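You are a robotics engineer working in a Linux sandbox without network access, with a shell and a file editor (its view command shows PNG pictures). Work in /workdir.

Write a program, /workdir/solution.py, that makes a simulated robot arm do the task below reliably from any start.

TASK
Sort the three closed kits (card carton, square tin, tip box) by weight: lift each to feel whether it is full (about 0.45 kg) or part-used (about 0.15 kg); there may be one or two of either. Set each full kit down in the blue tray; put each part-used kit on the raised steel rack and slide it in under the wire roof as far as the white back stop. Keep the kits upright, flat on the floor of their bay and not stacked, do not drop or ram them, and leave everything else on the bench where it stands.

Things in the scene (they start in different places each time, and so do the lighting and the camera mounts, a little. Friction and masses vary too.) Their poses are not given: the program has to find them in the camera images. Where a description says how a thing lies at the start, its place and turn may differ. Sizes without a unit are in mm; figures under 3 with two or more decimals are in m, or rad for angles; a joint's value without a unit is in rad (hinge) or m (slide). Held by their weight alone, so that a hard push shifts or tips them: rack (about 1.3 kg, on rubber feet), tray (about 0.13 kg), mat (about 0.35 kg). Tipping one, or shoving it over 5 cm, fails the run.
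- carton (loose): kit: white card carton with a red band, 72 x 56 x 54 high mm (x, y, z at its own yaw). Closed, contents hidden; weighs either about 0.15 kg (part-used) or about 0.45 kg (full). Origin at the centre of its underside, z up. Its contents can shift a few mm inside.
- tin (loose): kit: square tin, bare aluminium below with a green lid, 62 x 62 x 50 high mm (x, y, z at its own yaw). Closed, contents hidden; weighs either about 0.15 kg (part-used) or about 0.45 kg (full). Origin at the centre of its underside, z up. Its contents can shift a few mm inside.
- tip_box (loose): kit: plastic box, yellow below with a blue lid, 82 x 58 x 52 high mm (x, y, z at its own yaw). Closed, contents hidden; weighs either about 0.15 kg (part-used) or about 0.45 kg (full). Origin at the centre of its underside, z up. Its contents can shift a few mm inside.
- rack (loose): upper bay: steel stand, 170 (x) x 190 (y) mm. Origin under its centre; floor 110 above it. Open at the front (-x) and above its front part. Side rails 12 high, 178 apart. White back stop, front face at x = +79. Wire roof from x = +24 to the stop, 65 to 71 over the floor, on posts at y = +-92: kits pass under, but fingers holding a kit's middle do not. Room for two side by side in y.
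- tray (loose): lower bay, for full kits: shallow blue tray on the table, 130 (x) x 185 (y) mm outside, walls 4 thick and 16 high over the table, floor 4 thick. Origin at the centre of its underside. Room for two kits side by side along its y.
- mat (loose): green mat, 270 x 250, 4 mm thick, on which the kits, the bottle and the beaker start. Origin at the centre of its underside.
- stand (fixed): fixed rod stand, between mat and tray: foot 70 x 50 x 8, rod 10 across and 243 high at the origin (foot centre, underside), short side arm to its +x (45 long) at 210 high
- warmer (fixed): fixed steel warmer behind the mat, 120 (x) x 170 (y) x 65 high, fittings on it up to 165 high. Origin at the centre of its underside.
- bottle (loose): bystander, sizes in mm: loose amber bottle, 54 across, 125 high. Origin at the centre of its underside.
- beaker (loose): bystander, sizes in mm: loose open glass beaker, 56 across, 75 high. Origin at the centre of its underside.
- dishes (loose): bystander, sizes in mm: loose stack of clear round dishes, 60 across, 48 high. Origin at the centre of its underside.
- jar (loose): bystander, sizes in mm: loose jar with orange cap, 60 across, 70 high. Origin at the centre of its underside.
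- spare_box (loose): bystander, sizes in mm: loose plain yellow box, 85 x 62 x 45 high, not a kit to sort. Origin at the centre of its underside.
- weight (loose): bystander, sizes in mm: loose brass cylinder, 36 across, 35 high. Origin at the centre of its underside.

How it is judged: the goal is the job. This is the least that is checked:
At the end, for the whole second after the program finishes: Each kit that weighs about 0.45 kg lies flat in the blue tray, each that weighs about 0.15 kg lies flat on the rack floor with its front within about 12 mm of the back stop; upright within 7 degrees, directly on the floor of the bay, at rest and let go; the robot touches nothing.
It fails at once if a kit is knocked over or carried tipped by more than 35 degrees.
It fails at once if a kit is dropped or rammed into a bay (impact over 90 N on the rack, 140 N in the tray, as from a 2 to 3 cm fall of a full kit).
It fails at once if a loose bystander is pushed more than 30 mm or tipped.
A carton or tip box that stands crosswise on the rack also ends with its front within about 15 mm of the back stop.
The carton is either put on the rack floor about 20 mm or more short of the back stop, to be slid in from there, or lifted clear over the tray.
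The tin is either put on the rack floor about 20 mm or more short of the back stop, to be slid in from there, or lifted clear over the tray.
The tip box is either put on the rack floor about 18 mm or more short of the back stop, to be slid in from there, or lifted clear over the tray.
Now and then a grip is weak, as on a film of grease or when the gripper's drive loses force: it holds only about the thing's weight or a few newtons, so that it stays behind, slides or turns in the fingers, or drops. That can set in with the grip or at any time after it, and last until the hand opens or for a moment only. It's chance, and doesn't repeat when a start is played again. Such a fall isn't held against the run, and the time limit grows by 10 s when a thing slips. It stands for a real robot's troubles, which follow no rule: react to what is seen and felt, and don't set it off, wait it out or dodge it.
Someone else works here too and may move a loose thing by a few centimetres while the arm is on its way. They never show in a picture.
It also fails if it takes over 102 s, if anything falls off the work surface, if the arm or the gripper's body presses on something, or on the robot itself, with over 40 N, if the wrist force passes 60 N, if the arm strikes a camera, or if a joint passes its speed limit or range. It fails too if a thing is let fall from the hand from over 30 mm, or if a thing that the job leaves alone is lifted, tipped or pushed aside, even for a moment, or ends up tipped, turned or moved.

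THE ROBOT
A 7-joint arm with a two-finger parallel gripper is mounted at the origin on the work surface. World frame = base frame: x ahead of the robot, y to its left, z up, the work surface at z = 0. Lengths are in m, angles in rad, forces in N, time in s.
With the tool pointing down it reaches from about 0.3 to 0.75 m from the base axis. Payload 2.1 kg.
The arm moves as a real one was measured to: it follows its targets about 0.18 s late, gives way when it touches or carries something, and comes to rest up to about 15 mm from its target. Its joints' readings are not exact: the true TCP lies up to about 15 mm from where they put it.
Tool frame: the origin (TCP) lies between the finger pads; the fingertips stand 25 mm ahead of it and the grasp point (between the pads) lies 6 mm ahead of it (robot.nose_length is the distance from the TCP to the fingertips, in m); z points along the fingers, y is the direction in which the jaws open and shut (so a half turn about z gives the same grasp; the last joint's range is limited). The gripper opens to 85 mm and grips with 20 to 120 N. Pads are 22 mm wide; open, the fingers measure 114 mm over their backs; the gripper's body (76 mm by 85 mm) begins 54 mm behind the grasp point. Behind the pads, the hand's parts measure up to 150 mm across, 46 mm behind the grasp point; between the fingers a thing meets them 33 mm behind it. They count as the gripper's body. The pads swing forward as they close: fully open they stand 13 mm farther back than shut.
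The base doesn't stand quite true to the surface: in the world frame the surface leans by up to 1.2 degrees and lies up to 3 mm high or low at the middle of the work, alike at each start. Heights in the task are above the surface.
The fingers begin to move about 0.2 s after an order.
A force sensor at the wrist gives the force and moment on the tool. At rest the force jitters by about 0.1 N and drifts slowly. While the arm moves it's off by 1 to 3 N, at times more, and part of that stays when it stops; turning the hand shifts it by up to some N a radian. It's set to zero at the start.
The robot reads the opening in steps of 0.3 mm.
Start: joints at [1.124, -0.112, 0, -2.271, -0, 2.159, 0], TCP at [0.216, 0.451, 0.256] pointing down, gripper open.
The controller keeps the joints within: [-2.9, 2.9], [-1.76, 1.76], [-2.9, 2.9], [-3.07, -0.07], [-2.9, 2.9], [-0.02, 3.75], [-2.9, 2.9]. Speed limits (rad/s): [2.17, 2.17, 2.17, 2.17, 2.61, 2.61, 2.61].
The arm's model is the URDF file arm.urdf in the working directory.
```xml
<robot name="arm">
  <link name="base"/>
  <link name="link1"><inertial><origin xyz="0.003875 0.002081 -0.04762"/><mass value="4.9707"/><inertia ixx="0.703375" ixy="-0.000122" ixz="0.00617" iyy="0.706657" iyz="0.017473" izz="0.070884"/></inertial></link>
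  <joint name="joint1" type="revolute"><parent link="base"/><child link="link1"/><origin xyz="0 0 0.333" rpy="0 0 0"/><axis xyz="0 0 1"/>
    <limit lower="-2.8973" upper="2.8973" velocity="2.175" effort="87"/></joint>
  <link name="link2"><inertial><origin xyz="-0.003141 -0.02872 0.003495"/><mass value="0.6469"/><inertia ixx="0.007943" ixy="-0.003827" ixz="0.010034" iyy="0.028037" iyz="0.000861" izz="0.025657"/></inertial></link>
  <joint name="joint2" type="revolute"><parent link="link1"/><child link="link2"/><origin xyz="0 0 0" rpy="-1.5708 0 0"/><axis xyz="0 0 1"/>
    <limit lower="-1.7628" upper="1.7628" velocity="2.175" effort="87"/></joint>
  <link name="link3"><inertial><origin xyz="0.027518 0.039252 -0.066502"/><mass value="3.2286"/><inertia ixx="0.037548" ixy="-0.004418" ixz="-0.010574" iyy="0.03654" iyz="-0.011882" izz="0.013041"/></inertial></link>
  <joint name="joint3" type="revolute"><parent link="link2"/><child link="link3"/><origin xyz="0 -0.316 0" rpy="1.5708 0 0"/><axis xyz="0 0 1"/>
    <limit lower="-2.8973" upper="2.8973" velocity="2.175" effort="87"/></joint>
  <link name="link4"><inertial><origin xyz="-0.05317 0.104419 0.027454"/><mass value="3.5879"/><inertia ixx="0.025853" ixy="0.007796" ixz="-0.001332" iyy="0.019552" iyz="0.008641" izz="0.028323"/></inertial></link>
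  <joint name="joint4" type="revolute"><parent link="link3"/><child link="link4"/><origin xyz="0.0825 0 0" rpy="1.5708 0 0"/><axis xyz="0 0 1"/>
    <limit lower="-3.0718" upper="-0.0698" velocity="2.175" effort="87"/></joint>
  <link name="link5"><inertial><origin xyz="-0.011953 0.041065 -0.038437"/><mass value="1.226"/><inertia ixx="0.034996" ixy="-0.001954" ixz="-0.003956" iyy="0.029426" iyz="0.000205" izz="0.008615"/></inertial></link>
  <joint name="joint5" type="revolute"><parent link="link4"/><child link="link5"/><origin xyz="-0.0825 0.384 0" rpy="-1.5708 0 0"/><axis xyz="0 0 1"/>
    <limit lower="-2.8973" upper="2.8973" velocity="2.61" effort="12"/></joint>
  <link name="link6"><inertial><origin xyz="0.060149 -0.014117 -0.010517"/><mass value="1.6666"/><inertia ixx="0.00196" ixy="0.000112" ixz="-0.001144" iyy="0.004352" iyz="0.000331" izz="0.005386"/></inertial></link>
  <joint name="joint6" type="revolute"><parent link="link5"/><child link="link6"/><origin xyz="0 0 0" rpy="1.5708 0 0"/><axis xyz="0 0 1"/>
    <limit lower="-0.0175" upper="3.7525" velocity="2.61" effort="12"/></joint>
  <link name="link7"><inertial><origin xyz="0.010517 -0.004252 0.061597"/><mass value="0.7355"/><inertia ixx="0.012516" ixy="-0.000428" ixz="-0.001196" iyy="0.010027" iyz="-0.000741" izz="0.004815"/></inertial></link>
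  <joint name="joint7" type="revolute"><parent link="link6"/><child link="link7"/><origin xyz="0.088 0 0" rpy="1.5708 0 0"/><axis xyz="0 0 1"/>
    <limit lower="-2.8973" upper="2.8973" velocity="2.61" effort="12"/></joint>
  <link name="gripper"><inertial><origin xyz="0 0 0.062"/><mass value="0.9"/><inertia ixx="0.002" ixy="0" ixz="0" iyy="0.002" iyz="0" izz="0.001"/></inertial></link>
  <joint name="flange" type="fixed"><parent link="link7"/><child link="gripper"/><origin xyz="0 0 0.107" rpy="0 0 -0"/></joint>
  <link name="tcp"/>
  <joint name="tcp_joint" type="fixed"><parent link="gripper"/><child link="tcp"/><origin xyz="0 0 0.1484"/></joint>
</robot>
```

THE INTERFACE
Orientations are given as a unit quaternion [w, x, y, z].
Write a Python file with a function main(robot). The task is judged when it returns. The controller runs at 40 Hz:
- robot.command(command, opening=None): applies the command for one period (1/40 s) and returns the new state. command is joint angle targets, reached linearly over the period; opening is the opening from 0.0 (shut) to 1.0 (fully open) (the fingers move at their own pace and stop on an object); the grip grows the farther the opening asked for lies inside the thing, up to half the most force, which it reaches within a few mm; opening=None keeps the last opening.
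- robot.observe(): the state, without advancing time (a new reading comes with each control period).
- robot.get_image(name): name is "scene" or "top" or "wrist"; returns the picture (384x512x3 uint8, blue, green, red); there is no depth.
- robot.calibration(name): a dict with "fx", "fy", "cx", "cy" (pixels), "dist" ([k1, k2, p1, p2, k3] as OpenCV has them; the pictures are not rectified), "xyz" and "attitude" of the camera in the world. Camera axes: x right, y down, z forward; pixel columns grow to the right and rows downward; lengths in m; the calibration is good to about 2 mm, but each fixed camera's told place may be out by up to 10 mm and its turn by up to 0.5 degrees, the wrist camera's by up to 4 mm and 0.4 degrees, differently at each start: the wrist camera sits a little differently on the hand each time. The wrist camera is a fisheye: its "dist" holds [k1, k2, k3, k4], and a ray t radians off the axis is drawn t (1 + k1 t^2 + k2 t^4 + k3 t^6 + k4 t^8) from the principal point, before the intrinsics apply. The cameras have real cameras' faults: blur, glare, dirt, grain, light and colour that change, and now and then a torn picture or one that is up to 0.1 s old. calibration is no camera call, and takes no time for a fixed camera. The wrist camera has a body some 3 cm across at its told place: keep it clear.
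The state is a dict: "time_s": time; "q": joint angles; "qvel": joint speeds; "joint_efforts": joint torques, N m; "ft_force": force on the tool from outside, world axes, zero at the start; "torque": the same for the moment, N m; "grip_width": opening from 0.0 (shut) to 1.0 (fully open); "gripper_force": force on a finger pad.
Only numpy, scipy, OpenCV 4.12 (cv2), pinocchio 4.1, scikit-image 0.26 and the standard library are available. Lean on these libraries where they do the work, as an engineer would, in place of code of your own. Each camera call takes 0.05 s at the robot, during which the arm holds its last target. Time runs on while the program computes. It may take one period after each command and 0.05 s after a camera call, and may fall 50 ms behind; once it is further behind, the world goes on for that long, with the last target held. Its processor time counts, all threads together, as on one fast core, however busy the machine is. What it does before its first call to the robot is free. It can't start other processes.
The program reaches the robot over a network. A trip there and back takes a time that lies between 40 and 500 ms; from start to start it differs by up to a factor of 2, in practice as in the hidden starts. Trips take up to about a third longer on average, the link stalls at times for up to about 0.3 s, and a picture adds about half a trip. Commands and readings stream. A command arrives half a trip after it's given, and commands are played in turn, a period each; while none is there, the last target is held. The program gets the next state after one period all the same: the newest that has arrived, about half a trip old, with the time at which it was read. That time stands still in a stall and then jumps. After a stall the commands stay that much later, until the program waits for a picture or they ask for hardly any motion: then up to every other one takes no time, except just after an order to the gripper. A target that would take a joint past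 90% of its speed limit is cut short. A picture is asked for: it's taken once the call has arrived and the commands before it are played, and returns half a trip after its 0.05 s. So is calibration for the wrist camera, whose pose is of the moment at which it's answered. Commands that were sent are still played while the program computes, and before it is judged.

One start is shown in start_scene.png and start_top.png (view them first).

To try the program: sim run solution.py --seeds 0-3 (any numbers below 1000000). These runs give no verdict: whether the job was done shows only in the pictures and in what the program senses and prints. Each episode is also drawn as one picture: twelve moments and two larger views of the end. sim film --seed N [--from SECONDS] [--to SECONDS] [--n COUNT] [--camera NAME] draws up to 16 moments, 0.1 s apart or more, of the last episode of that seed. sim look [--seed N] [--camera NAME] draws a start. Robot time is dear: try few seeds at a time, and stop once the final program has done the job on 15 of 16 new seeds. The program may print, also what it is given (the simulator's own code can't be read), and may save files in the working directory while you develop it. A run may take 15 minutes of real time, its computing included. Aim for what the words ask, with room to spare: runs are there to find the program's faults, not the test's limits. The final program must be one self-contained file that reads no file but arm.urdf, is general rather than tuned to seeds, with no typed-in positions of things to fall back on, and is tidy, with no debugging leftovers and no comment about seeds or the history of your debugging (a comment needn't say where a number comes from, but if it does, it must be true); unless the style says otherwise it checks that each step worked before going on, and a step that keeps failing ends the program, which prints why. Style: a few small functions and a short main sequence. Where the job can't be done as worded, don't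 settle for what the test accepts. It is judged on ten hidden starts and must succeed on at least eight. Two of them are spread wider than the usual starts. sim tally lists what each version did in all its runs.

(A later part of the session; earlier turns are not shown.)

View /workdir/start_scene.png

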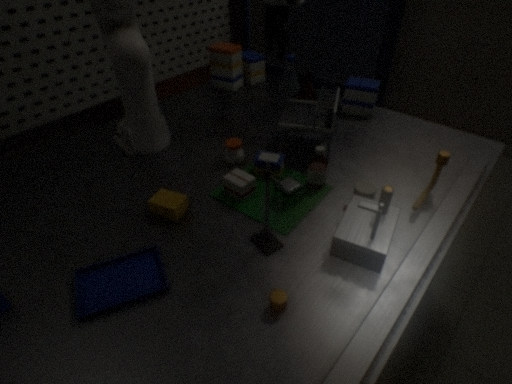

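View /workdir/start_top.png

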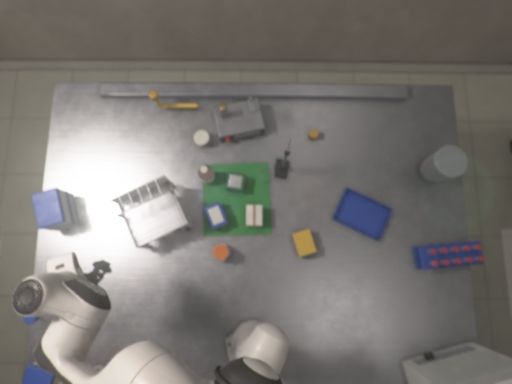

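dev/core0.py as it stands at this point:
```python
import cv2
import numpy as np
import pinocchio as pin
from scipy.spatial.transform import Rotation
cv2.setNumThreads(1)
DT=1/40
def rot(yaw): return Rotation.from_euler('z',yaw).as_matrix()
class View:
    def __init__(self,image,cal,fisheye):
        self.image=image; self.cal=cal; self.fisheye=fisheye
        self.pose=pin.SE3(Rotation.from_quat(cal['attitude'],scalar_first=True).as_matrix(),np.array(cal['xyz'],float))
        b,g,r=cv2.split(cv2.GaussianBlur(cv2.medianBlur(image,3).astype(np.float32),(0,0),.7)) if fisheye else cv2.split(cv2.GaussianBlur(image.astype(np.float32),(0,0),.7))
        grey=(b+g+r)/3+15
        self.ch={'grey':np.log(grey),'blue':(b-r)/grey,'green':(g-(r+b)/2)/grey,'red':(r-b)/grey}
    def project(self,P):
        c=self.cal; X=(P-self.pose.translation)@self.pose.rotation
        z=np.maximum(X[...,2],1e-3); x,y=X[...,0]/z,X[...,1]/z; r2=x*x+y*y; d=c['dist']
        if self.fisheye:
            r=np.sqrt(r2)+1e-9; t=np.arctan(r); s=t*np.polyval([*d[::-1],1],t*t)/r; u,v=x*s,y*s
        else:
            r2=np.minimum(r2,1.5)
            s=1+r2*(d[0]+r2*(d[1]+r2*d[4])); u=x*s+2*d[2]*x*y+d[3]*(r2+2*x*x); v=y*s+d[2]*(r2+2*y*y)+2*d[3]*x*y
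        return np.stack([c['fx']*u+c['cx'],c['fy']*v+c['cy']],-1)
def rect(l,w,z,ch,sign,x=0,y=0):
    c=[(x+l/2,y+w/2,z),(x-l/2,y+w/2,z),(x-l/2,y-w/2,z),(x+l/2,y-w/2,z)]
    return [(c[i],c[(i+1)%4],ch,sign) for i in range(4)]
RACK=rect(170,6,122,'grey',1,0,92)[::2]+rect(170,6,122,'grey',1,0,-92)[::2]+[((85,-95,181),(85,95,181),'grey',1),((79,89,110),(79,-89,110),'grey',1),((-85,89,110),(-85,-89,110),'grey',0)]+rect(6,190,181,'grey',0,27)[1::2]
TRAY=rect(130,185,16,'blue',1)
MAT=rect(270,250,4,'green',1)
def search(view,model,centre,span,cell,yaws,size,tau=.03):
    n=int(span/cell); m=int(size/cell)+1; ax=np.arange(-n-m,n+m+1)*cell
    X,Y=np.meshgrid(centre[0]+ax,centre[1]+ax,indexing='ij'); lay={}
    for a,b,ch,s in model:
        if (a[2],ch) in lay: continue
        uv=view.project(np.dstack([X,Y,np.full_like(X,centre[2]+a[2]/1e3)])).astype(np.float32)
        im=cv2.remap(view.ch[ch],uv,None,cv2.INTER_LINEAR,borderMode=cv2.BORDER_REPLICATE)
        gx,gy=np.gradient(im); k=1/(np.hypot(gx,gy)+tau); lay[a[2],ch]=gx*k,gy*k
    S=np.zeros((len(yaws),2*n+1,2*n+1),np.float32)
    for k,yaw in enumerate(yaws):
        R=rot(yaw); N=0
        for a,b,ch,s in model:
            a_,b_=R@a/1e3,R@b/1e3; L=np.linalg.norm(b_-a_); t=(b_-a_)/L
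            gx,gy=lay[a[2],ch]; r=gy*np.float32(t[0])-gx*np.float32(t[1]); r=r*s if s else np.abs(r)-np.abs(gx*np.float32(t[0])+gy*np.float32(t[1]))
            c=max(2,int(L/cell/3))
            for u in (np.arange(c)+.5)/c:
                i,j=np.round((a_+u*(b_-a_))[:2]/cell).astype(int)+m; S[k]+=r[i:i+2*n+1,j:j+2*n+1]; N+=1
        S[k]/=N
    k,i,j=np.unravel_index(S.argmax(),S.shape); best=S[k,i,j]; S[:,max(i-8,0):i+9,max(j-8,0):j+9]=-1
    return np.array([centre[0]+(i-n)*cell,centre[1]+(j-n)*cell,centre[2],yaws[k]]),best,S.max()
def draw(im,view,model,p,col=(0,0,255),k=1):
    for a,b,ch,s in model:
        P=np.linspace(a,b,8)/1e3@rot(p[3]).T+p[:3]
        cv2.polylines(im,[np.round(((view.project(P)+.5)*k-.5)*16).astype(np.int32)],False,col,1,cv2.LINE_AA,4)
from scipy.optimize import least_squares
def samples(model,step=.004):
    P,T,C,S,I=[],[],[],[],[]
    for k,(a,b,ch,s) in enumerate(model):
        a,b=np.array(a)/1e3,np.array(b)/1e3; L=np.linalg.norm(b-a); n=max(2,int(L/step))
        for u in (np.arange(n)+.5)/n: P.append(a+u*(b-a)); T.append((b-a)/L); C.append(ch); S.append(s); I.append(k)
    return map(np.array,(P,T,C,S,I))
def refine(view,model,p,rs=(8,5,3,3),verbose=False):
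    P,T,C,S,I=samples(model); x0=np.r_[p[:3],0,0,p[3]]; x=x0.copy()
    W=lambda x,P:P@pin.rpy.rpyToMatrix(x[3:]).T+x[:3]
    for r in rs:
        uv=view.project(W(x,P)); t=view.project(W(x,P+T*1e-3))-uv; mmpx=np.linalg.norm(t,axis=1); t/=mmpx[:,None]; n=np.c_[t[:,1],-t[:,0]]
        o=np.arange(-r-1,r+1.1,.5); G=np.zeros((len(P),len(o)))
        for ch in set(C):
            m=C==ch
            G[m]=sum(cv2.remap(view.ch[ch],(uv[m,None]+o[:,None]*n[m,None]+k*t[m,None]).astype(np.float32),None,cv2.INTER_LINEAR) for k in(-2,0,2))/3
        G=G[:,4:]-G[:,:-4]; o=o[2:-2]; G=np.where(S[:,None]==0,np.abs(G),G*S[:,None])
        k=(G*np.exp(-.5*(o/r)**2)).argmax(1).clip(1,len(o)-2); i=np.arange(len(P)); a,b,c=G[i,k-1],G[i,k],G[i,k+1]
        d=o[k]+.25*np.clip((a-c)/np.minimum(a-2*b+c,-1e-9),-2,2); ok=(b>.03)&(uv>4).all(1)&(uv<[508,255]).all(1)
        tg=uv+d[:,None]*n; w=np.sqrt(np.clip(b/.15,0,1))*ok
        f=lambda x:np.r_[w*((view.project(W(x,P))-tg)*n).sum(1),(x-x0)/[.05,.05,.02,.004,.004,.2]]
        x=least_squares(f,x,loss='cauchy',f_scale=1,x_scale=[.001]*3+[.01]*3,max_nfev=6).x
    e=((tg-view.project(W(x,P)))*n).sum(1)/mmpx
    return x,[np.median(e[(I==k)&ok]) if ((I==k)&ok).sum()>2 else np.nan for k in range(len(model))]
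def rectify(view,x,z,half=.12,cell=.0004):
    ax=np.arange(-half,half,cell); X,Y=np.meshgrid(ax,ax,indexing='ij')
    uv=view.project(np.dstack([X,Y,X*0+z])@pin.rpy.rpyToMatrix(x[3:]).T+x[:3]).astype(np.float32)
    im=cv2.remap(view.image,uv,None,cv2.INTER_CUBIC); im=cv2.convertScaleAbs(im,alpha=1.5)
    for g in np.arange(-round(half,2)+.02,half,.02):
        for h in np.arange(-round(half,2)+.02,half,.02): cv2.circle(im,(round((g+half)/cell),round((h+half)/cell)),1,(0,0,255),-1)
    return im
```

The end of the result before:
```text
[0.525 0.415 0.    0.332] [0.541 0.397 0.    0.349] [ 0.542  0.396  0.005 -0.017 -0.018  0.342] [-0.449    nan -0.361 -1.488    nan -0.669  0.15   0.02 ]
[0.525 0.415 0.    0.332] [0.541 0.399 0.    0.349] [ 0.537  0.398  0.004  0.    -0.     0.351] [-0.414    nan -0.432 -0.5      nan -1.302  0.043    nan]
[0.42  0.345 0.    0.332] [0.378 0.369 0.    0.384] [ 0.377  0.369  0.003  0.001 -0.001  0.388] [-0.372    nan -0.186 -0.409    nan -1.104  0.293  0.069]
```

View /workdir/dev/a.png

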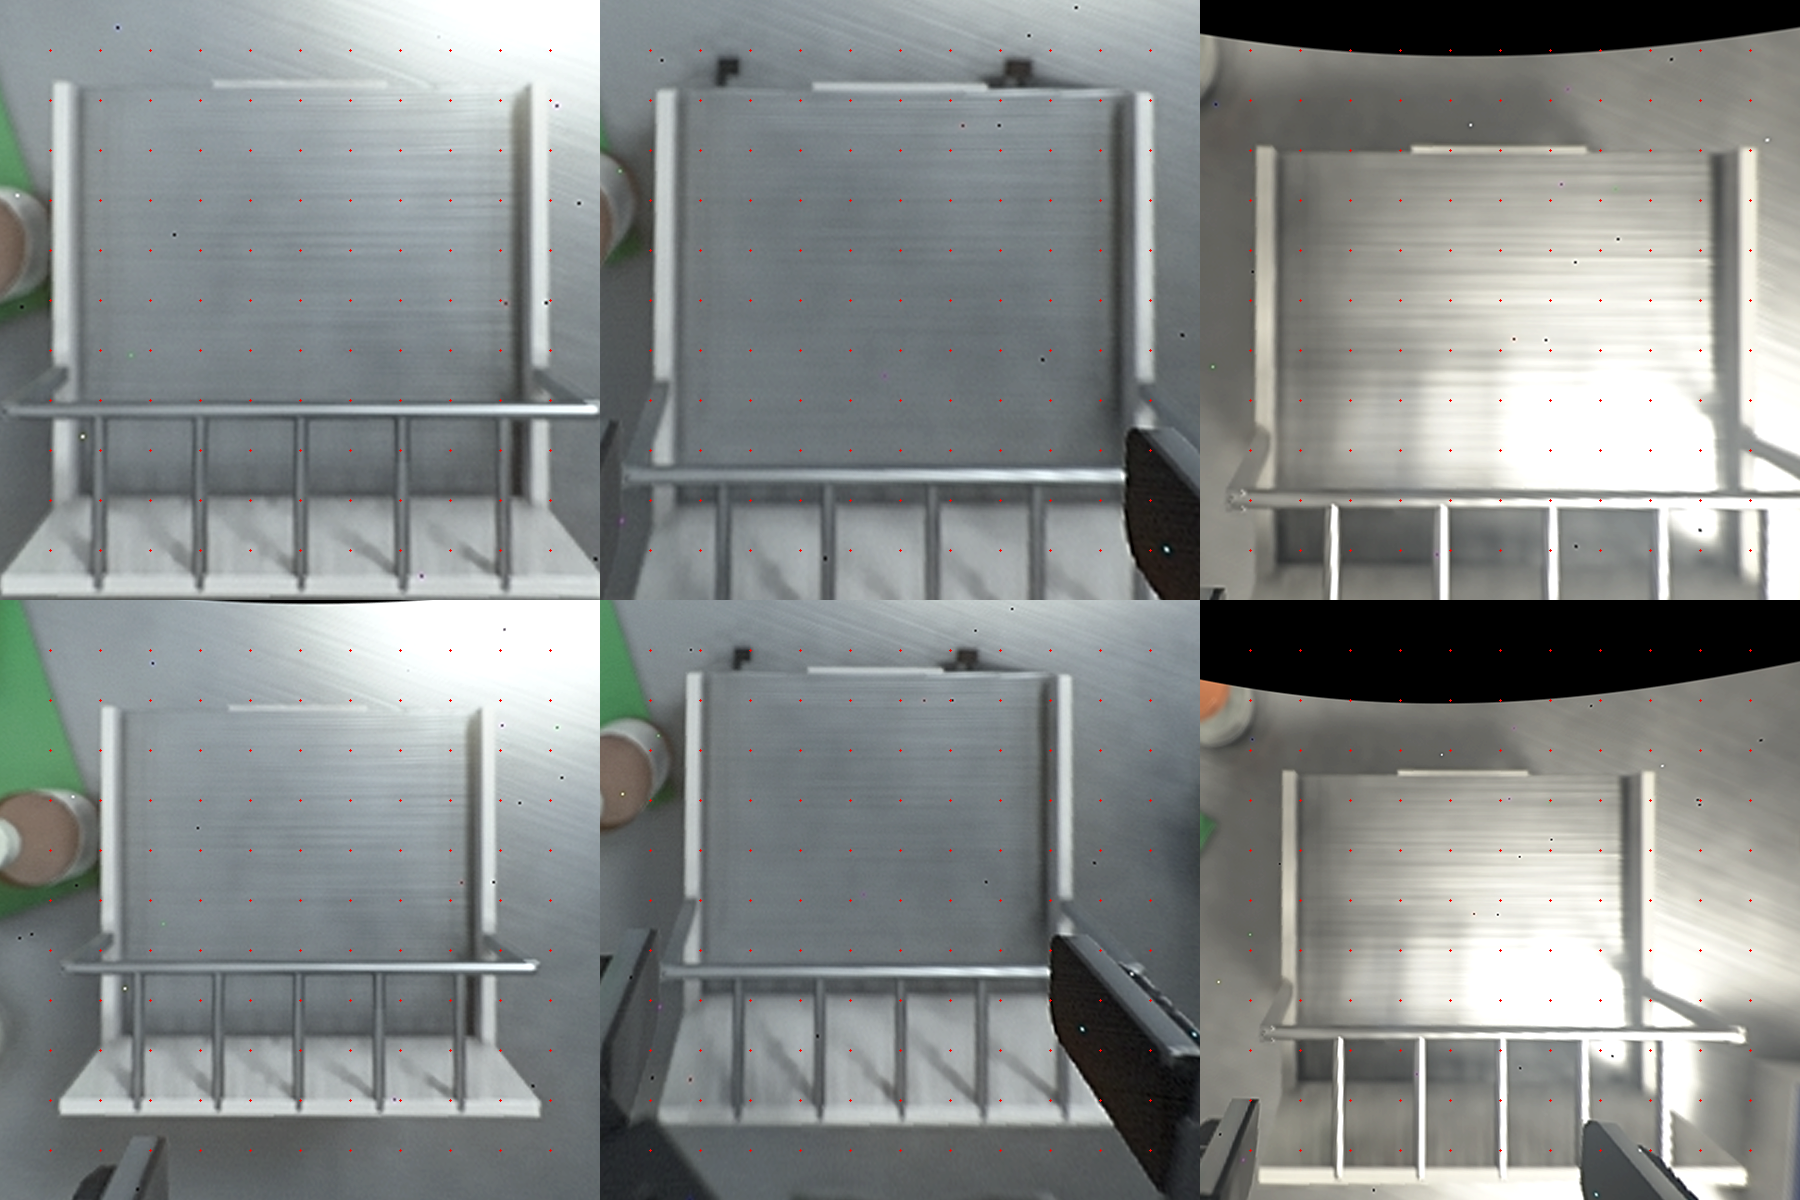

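```bash
cd /workdir; cat > dev/t3.py <<'E'
import pickle,glob,time,sys
sys.path.insert(0,'dev')
from core0 import *
np.set_printoptions(linewidth=200,suppress=True,precision=3)
K={'c':(rect(72,56,54,'grey',1)+rect(72,7,54,'red',1)[::2],.054),'t':(rect(62,62,50,'grey',0)+rect(43,43,50,'green',-1),.05),'b':(rect(82,58,52,'blue',1)+rect(62,38,52,'blue',-1),.052)}
out=[]
for f,i in [('probe',8),('probe',9),('q',0),('q',1),('q',2)]:
    if f=='q': s=pickle.load(open(sorted(glob.glob('dev/q_*.pkl'))[i],'rb'))[1][-1]
    else: s=pickle.load(open(sorted(glob.glob('dev/probe_*.pkl'))[0],'rb'))[1][i]
    v=View(s[1],s[2],True); o=[]
    for n,(M,h) in K.items():
        p,a,b=search(v,M,(.5,0,.007),.22,.002,np.radians(np.arange(-90,90,4)),.06,.08); x,e=refine(v,M,p); print(n,round(a,2),round(b,2),x,np.array(e))
        o.append(rectify(v,x,h,.06,.00033))
    out.append(np.vstack(o))
cv2.imwrite('dev/a.png',np.hstack(out))
E
python dev/t3.py
```

View /workdir/dev/a.png

```text
c 0.61 0.37 [ 0.453 -0.093  0.028  0.001 -0.001 -0.367] [-0.087 -0.216  0.38  -0.156  0.662  0.075]
t 0.3 0.3 [ 0.456  0.051 -0.025 -0.001  0.    -1.187] [ 0.18  -0.253  0.726 -0.246    nan    nan -0.42  -0.065]
b 0.59 0.31 [ 0.566 -0.011  0.035  0.    -0.     0.5  ] [ 0.172 -2.83   0.32     nan -0.399  0.63     nan    nan]
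c 0.69 0.36 [ 0.455 -0.096  0.019 -0.    -0.    -0.365] [-0.258  0.16  -0.272  0.158  0.41   0.394]
t 0.31 0.27 [ 0.575  0.     0.006 -0.    -0.002  0.507] [   nan -0.436  0.39  -0.63   0.65     nan    nan    nan]
b 0.63 0.33 [ 0.571 -0.013  0.025  0.    -0.     0.513] [ 0.319 -2.369  0.436  0.119 -1.749  2.286 -1.036 -0.409]
c 0.68 0.34 [ 0.465 -0.212  0.022 -0.001 -0.    -0.027] [-0.818  0.381 -0.252  0.366  0.545  0.177]
t 0.34 0.34 [ 0.416 -0.077 -0.003 -0.001  0.001 -0.254] [ 0.381 -0.465  3.502 -0.562    nan    nan -0.078    nan]
b 0.69 0.34 [ 0.422 -0.075  0.017  0.001 -0.002 -0.25 ] [-0.112  0.373 -0.482  0.057 -2.75   0.22  -0.277  1.17 ]
c 0.69 0.38 [ 0.597  0.143  0.023  0.    -0.     1.154] [-0.18  -0.036  0.128 -0.062  0.398  0.053]
t 0.35 0.27 [ 0.558  0.021  0.023 -0.    -0.     0.442] [ 0.084  2.706  0.095  0.216 -0.654 -0.58  -2.077 -2.153]
b 0.65 0.31 [ 0.477  0.116  0.018  0.001 -0.001  0.292] [-0.177  0.215 -0.182  0.004 -1.726  0.396 -0.628  1.58 ]
c 0.63 0.34 [ 0.437 -0.018  0.017 -0.    -0.    -0.295] [-1.553  0.314 -0.051  0.269  0.379 -0.105]
t 0.32 0.28 [ 0.464  0.119  0.007  0.    -0.    -0.033] [ 0.071  0.967  0.191  1.239 -2.78  -2.296 -1.742 -2.44 ]
b 0.65 0.32 [ 0.561  0.037  0.019  0.     0.001 -0.397] [ 0.128 -0.187  0.069  0.256 -1.616  1.071 -1.353  0.   ]
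```

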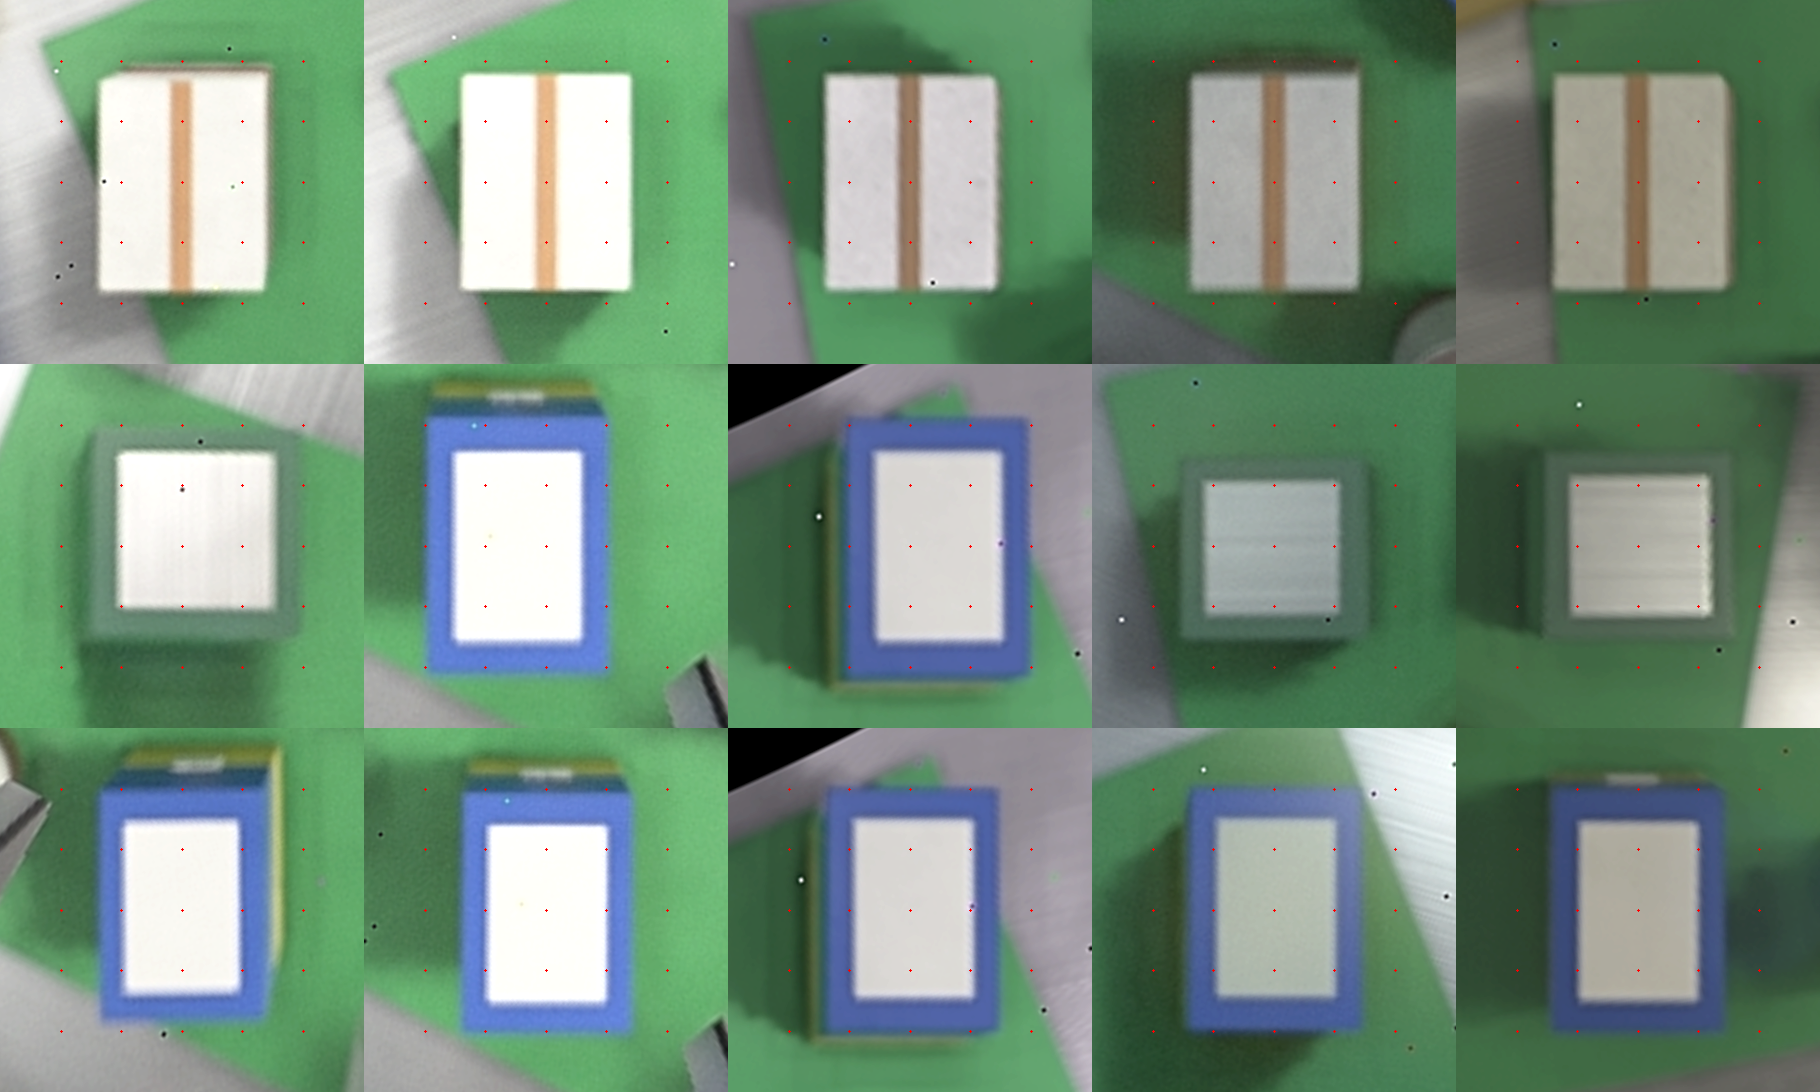

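```bash
cd /workdir; python - <<'E'
s=open('dev/core0.py').read()
s=s.replace("""        grey=(b+g+r)/3+15
        self.ch={'grey':np.log(grey),'blue':(b-r)/grey,'green':(g-(r+b)/2)/grey,'red':(r-b)/grey}""","""        grey=(b+g+r)/3; L=cv2.blur(cv2.blur(grey,(21,21)),(21,21))+15
        self.ch={'grey':grey/L,'blue':(b-r)/L,'green':(g-(r+b)/2)/L,'red':(r-g)/L}""")
s+='''
def ring(r,z,ch,sign,n=12):
    c=[(r*np.cos(a),r*np.sin(a),z) for a in np.arange(n)*2*np.pi/n]
    return [(c[i],c[(i+1)%n],ch,sign) for i in range(n)]
'''
open('dev/core0.py','w').write(s)
E
cat > dev/t3.py <<'E'
import pickle,glob,time,sys
sys.path.insert(0,'dev')
from core0 import *
np.set_printoptions(linewidth=200,suppress=True,precision=3)
K={'c':(rect(72,56,54,'grey',1)+rect(72,7,54,'red',1)[::2],.054),'t':(rect(46,46,50,'grey',1)+rect(46,46,50,'green',-1),.05),'b':(rect(82,58,52,'blue',1)+rect(60,40,52,'blue',-1),.052),
'o':(ring(14,125,'grey',1)+ring(27,88,'red',1),.088)}
out=[]
for f,i in [('probe',8),('probe',9),('q',0),('q',1),('q',2)]:
    if f=='q': s=pickle.load(open(sorted(glob.glob('dev/q_*.pkl'))[i],'rb'))[1][-1]
    else: s=pickle.load(open(sorted(glob.glob('dev/probe_*.pkl'))[0],'rb'))[1][i+(i==8)*2]
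    v=View(s[1],s[2],True); o=[]
    for n,(M,h) in K.items():
        p,a,b=search(v,M,(.5,0,.009),.22,.002,np.radians(np.arange(-90,90,4)) if n!='o' else [0],.06,.08); x,e=refine(v,M,p) if n!='o' else (np.r_[p[:3],0,0,0],[]); print(n,round(a,2),round(b,2),x,np.array(e))
        if n=='o': o+=[rectify(v,x,h,.06,.00033) for h in(0,.088,.125)]
    out.append(np.vstack(o))
cv2.imwrite('dev/a.png',np.hstack(out))
E
python dev/t3.py
```

View /workdir/dev/a.png

```text
c 0.25 0.22 [ 0.54   0.022  0.038 -0.     0.     0.495] [   nan  0.001    nan  0.43  -0.702 -0.442]
t 0.49 0.3 [ 0.451  0.048  0.022 -0.    -0.    -1.197] [ 0.266 -0.256  0.303 -0.267  0.306 -0.299  0.156 -0.261]
b 0.37 0.2 [ 0.564 -0.01   0.033 -0.002  0.08   0.485] [-3.035 -0.055  0.225  0.587  0.141  0.402 -0.963 -0.627]
o 0.27 0.24 [ 0.59  -0.11   0.009  0.     0.     0.   ] []
c 0.6 0.32 [ 0.455 -0.096  0.018 -0.    -0.    -0.364] [-0.214  0.129 -0.191  0.163  0.263  0.106]
t 0.5 0.33 [ 0.451  0.047  0.022 -0.     0.001 -1.193] [ 0.097 -0.176  0.042 -0.055 -0.032 -0.05   0.161 -0.223]
b 0.67 0.35 [ 0.574 -0.011  0.019 -0.     0.001  0.508] [ 0.115 -0.016  0.081  0.367 -0.453  0.074 -0.365 -0.471]
o 0.3 0.24 [ 0.594 -0.114  0.009  0.     0.     0.   ] []
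c 0.57 0.32 [ 0.465 -0.212  0.02  -0.001 -0.    -0.027] [-0.708  0.381 -0.197  0.406  0.312 -0.345]
t 0.54 0.32 [ 0.561 -0.125  0.013  0.     0.    -1.134] [ 0.122  0.204  0.146  0.293 -0.513 -0.247 -0.484 -0.358]
b 0.67 0.34 [ 0.422 -0.074  0.017  0.    -0.001 -0.249] [ 0.189  0.529 -1.    -0.135 -0.614 -0.305  0.299  0.548]
o 0.28 0.25 [ 0.552 -0.134  0.009  0.     0.     0.   ] []
c 0.62 0.3 [ 0.598  0.144  0.021  0.    -0.     1.154] [-0.102  0.039  0.103  0.048 -0.078 -0.486]
t 0.52 0.3 [ 0.56   0.019  0.012  0.    -0.    -1.124] [ 0.335  0.049  0.222  0.06  -0.769 -0.566 -0.433 -0.521]
b 0.66 0.32 [ 0.476  0.117  0.014  0.    -0.001  0.291] [ 0.039  0.362 -0.42  -0.038 -0.371 -0.198  0.062  0.294]
o 0.25 0.25 [0.606 0.144 0.009 0.    0.    0.   ] []
c 0.56 0.31 [ 0.437 -0.018  0.017 -0.001 -0.    -0.294] [-1.157  0.419 -0.108  0.363  0.346 -0.596]
t 0.5 0.29 [ 0.464  0.118  0.011  0.    -0.    -0.025] [-0.03   0.101  0.165  0.165  0.008 -0.382 -0.609 -0.632]
b 0.67 0.33 [ 0.562  0.037  0.018 -0.    -0.    -0.4  ] [ 0.132 -0.331  0.09   0.162 -0.18   0.198 -0.075 -0.403]
o 0.32 0.27 [0.61  0.138 0.009 0.    0.    0.   ] []
```

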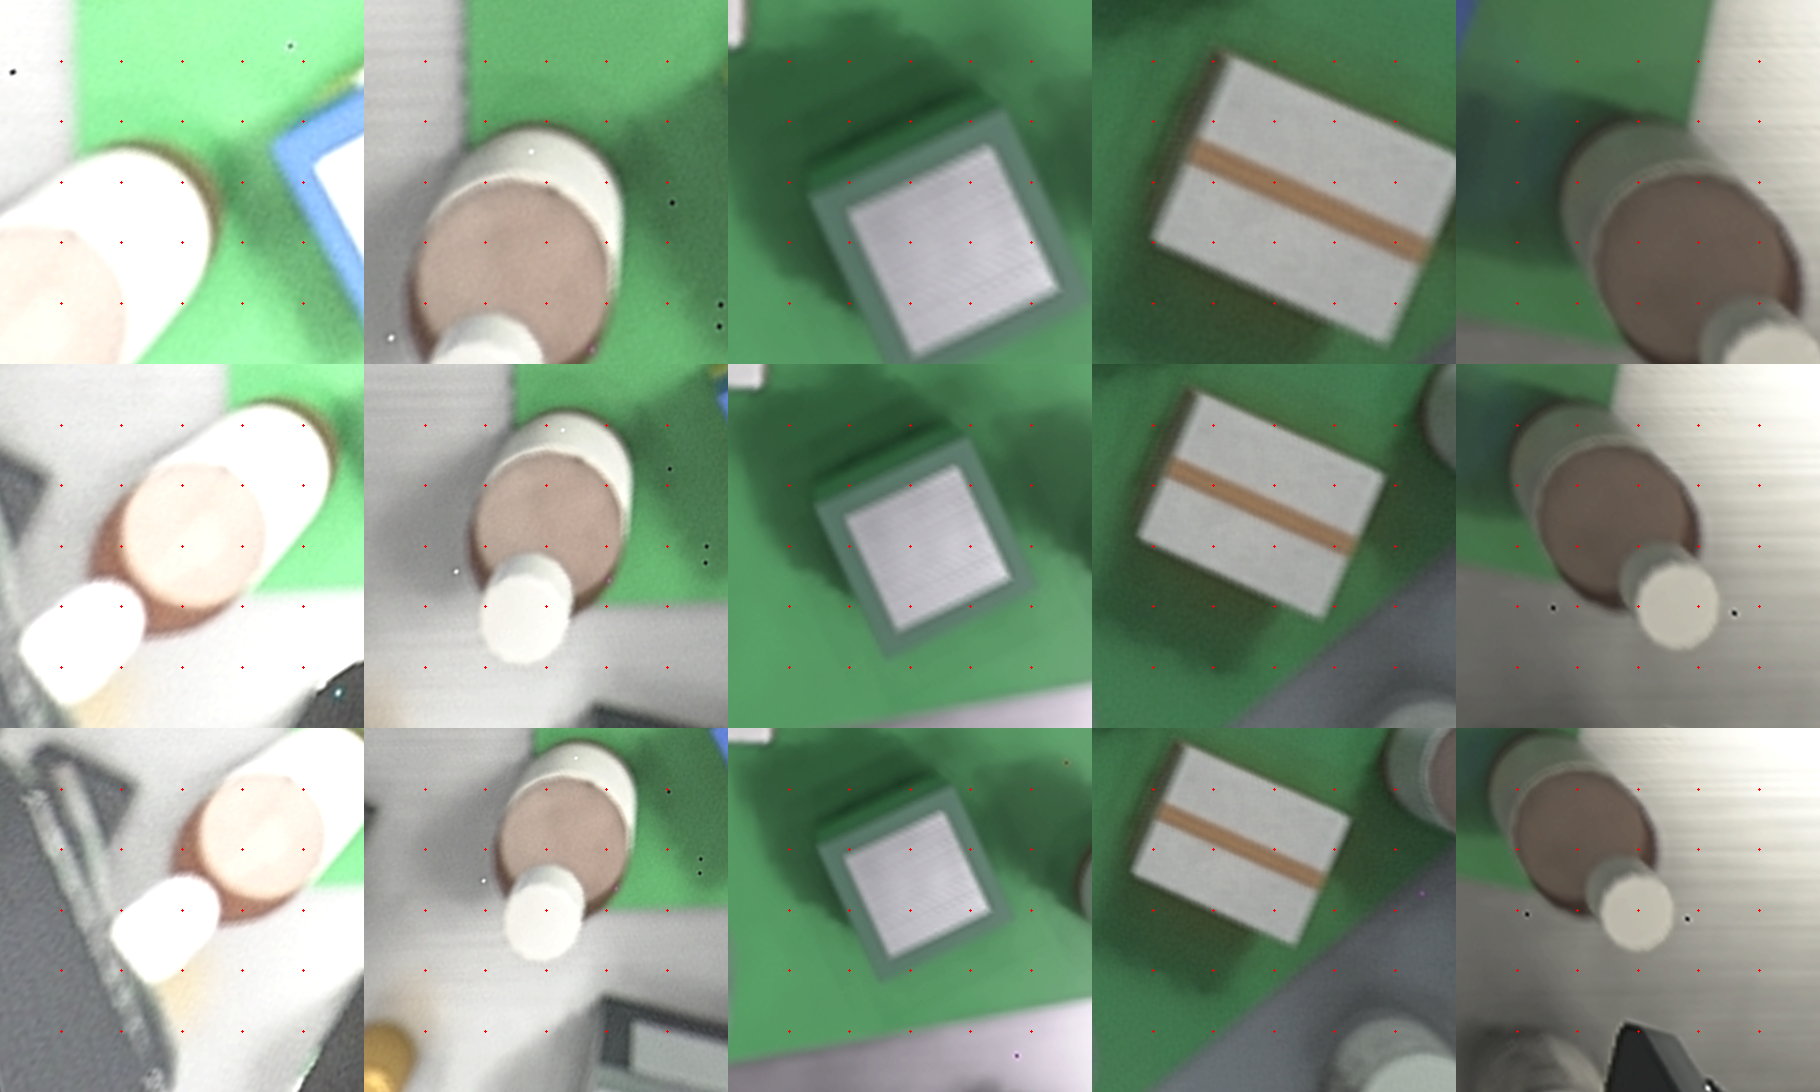

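```bash
cd /workdir; cat > dev/t4.py <<'E'
import pickle,glob,time,sys
sys.path.insert(0,'dev')
from core0 import *
np.set_printoptions(linewidth=200,suppress=True,precision=3)
K={'c':rect(72,56,54,'grey',1)+rect(72,7,54,'red',1)[::2],'t':rect(46,46,50,'grey',1)+rect(46,46,50,'green',-1),'b':rect(82,58,52,'blue',1)+rect(60,40,52,'blue',-1)}
BO=ring(12,125,'grey',1)+ring(27,63,'red',1)+ring(27,35,'green',-1)
log,shots=pickle.load(open(sorted(glob.glob('dev/probe_*.pkl'))[0],'rb'))
out=[]
for i in [1,3,5,7,9,11]+list(range(15,39)):
    im=cv2.imread(f'pics/look_{i}.png'); v=View(im,shots[0][2],False)
    mat=search(v,MAT,(.45,0,0),.3,.008,np.radians(np.arange(-45,45,3)),.2,.1)[0]
    R={n:search(v,M,mat[:3]+[0,0,.004],.13,.003,np.radians(np.arange(-90,90,5)),.06,.08) for n,M in K.items()}
    o=search(v,BO,mat[:3]+[0,0,.004],.17,.003,[0],.06,.08)
    n=min(R,key=lambda n:np.linalg.norm(R[n][0][:2]-o[0][:2])); p=R[n][0]
    print(i,n,'bottle in kit',(o[0][:3]-p[:3])@rot(p[3]),'in mat',(o[0][:3]-mat[:3])@rot(mat[3]),(p[:3]-mat[:3])@rot(mat[3]),round(p[3]-mat[3],2),np.round([R[n][1:] for n in R]+[o[1:]],2).ravel())
    im=cv2.resize(im,None,fx=3,fy=3,interpolation=cv2.INTER_CUBIC)
    for n in K: draw(im,v,K[n][:4],R[n][0],k=3)
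    draw(im,v,BO[:24],o[0],k=3); c=(v.project(mat[:3])*3).astype(int); out.append(im[c[1]-150:c[1]+150,c[0]-150:c[0]+150])
cv2.imwrite('dev/a.png',np.vstack([np.hstack(out[i:i+6]) for i in range(0,30,6)]))
E
python dev/t4.py
```

View /workdir/dev/a.png

```text
1 b bottle in kit [-0.035 -0.097  0.   ] in mat [ 0.072 -0.102  0.004] [0.054 0.    0.004] 0.52 [0.49 0.28 0.39 0.3  0.37 0.16 0.39 0.27]
3 c bottle in kit [0.078 0.066 0.   ] in mat [0.096 0.1   0.004] [0.055 0.006 0.004] 0.45 [0.46 0.27 0.45 0.28 0.49 0.18 0.36 0.3 ]
5 b bottle in kit [0.003 0.107 0.   ] in mat [0.076 0.11  0.004] [0.054 0.005 0.004] -0.17 [0.49 0.33 0.49 0.3  0.46 0.17 0.39 0.33]
7 t bottle in kit [-0.091  0.049  0.   ] in mat [0.077 0.103 0.004] [0.052 0.004 0.004] -1.33 [0.43 0.28 0.45 0.32 0.44 0.16 0.41 0.32]
9 t bottle in kit [ 0.107 -0.029  0.   ] in mat [ 0.083 -0.103  0.004] [0.072 0.008 0.004] -1.2 [0.47 0.32 0.5  0.33 0.47 0.16 0.37 0.35]
11 b bottle in kit [ 0.064 -0.101  0.   ] in mat [ 0.08  -0.107  0.004] [0.053 0.01  0.004] -0.33 [0.41 0.29 0.45 0.28 0.48 0.19 0.34 0.31]
15 b bottle in kit [ 0.028 -0.091  0.   ] in mat [ 0.067 -0.092  0.004] [0.054 0.002 0.004] -0.16 [0.44 0.28 0.49 0.32 0.43 0.15 0.42 0.32]
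16 t bottle in kit [ 0.085 -0.031  0.   ] in mat [ 0.072 -0.098  0.004] [ 0.058 -0.009  0.004] -1.06 [0.47 0.32 0.49 0.34 0.5  0.18 0.35 0.33]
17 b bottle in kit [ 0.032 -0.095  0.   ] in mat [ 0.074 -0.104  0.004] [ 0.069 -0.004  0.004] -0.28 [0.45 0.28 0.48 0.33 0.44 0.16 0.38 0.31]
18 c bottle in kit [-0.049 -0.072  0.   ] in mat [ 0.058 -0.096  0.004] [ 0.072 -0.01   0.004] 0.44 [0.38 0.25 0.47 0.31 0.44 0.16 0.39 0.35]
19 b bottle in kit [0.018 0.096 0.   ] in mat [0.089 0.099 0.004] [0.061 0.006 0.004] -0.1 [0.43 0.32 0.49 0.32 0.49 0.18 0.39 0.32]
20 t bottle in kit [-0.001 -0.003  0.   ] in mat [ 0.057 -0.006  0.004] [ 0.057 -0.003  0.004] 0.1 [0.17 0.16 0.23 0.2  0.25 0.11 0.2  0.2 ]
21 t bottle in kit [-0.09  -0.003  0.   ] in mat [0.074 0.098 0.004] [0.067 0.008 0.004] -1.68 [0.47 0.31 0.5  0.32 0.45 0.17 0.44 0.32]
22 t bottle in kit [ 0.103 -0.015  0.   ] in mat [ 0.065 -0.104  0.004] [ 0.071 -0.     0.004] -1.48 [0.45 0.3  0.45 0.29 0.41 0.16 0.39 0.29]
23 t bottle in kit [0.006 0.004 0.   ] in mat [-0.062  0.068  0.004] [-0.067  0.073  0.004] -1.26 [0.43 0.29 0.47 0.3  0.41 0.16 0.32 0.32]
24 t bottle in kit [0. 0. 0.] in mat [0.072 0.002 0.004] [0.072 0.002 0.004] -1.13 [0.46 0.31 0.48 0.3  0.48 0.17 0.31 0.29]
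25 t bottle in kit [-0.097  0.017  0.   ] in mat [0.091 0.097 0.004] [0.066 0.001 0.004] -1.66 [0.46 0.35 0.46 0.32 0.46 0.18 0.33 0.29]
26 b bottle in kit [0.061 0.088 0.   ] in mat [0.093 0.108 0.004] [0.064 0.005 0.004] 0.33 [0.45 0.3  0.49 0.32 0.44 0.17 0.35 0.3 ]
27 c bottle in kit [ 0.063 -0.092  0.   ] in mat [ 0.081 -0.113  0.004] [ 0.066 -0.003  0.004] -0.47 [0.39 0.23 0.45 0.3  0.49 0.18 0.34 0.32]
28 t bottle in kit [ 0.099 -0.027  0.   ] in mat [ 0.075 -0.101  0.004] [0.059 0.    0.004] -1.15 [0.47 0.32 0.51 0.31 0.44 0.14 0.41 0.31]
29 b bottle in kit [0.002 0.109 0.   ] in mat [0.082 0.095 0.004] [ 0.069 -0.013  0.004] -0.1 [0.49 0.29 0.46 0.33 0.47 0.18 0.38 0.34]
30 b bottle in kit [ 0.036 -0.102  0.   ] in mat [ 0.061 -0.114  0.004] [ 0.058 -0.006  0.004] -0.31 [0.46 0.32 0.47 0.31 0.43 0.16 0.35 0.32]
31 c bottle in kit [ 0.021 -0.005  0.   ] in mat [-0.054 -0.064  0.004] [-0.075 -0.065  0.004] 0.3 [0.44 0.3  0.36 0.31 0.45 0.17 0.32 0.31]
32 c bottle in kit [0.024 0.104 0.   ] in mat [0.077 0.106 0.004] [0.061 0.    0.004] 0.07 [0.4  0.32 0.47 0.3  0.48 0.18 0.3  0.3 ]
33 t bottle in kit [ 0.051 -0.098  0.   ] in mat [ 0.066 -0.107  0.004] [0.061 0.004 0.004] -0.44 [0.47 0.29 0.47 0.35 0.42 0.15 0.42 0.34]
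34 c bottle in kit [0.013 0.013 0.   ] in mat [-0.034 -0.065  0.004] [-0.049 -0.076  0.004] -0.14 [0.45 0.27 0.46 0.31 0.43 0.16 0.29 0.28]
35 c bottle in kit [-0.014  0.099  0.   ] in mat [0.08  0.098 0.004] [ 0.063 -0.     0.004] -0.31 [0.44 0.26 0.44 0.33 0.42 0.16 0.4  0.29]
36 b bottle in kit [-0.015  0.117  0.   ] in mat [0.071 0.104 0.004] [ 0.068 -0.014  0.004] -0.16 [0.47 0.28 0.48 0.34 0.45 0.17 0.38 0.33]
37 t bottle in kit [0.048 0.09  0.   ] in mat [0.082 0.1   0.004] [0.059 0.    0.004] 0.26 [0.46 0.31 0.5  0.31 0.47 0.18 0.33 0.27]
38 b bottle in kit [0.033 0.107 0.   ] in mat [0.079 0.105 0.004] [ 0.053 -0.004  0.004] 0.07 [0.48 0.31 0.5  0.31 0.41 0.16 0.36 0.33]
```

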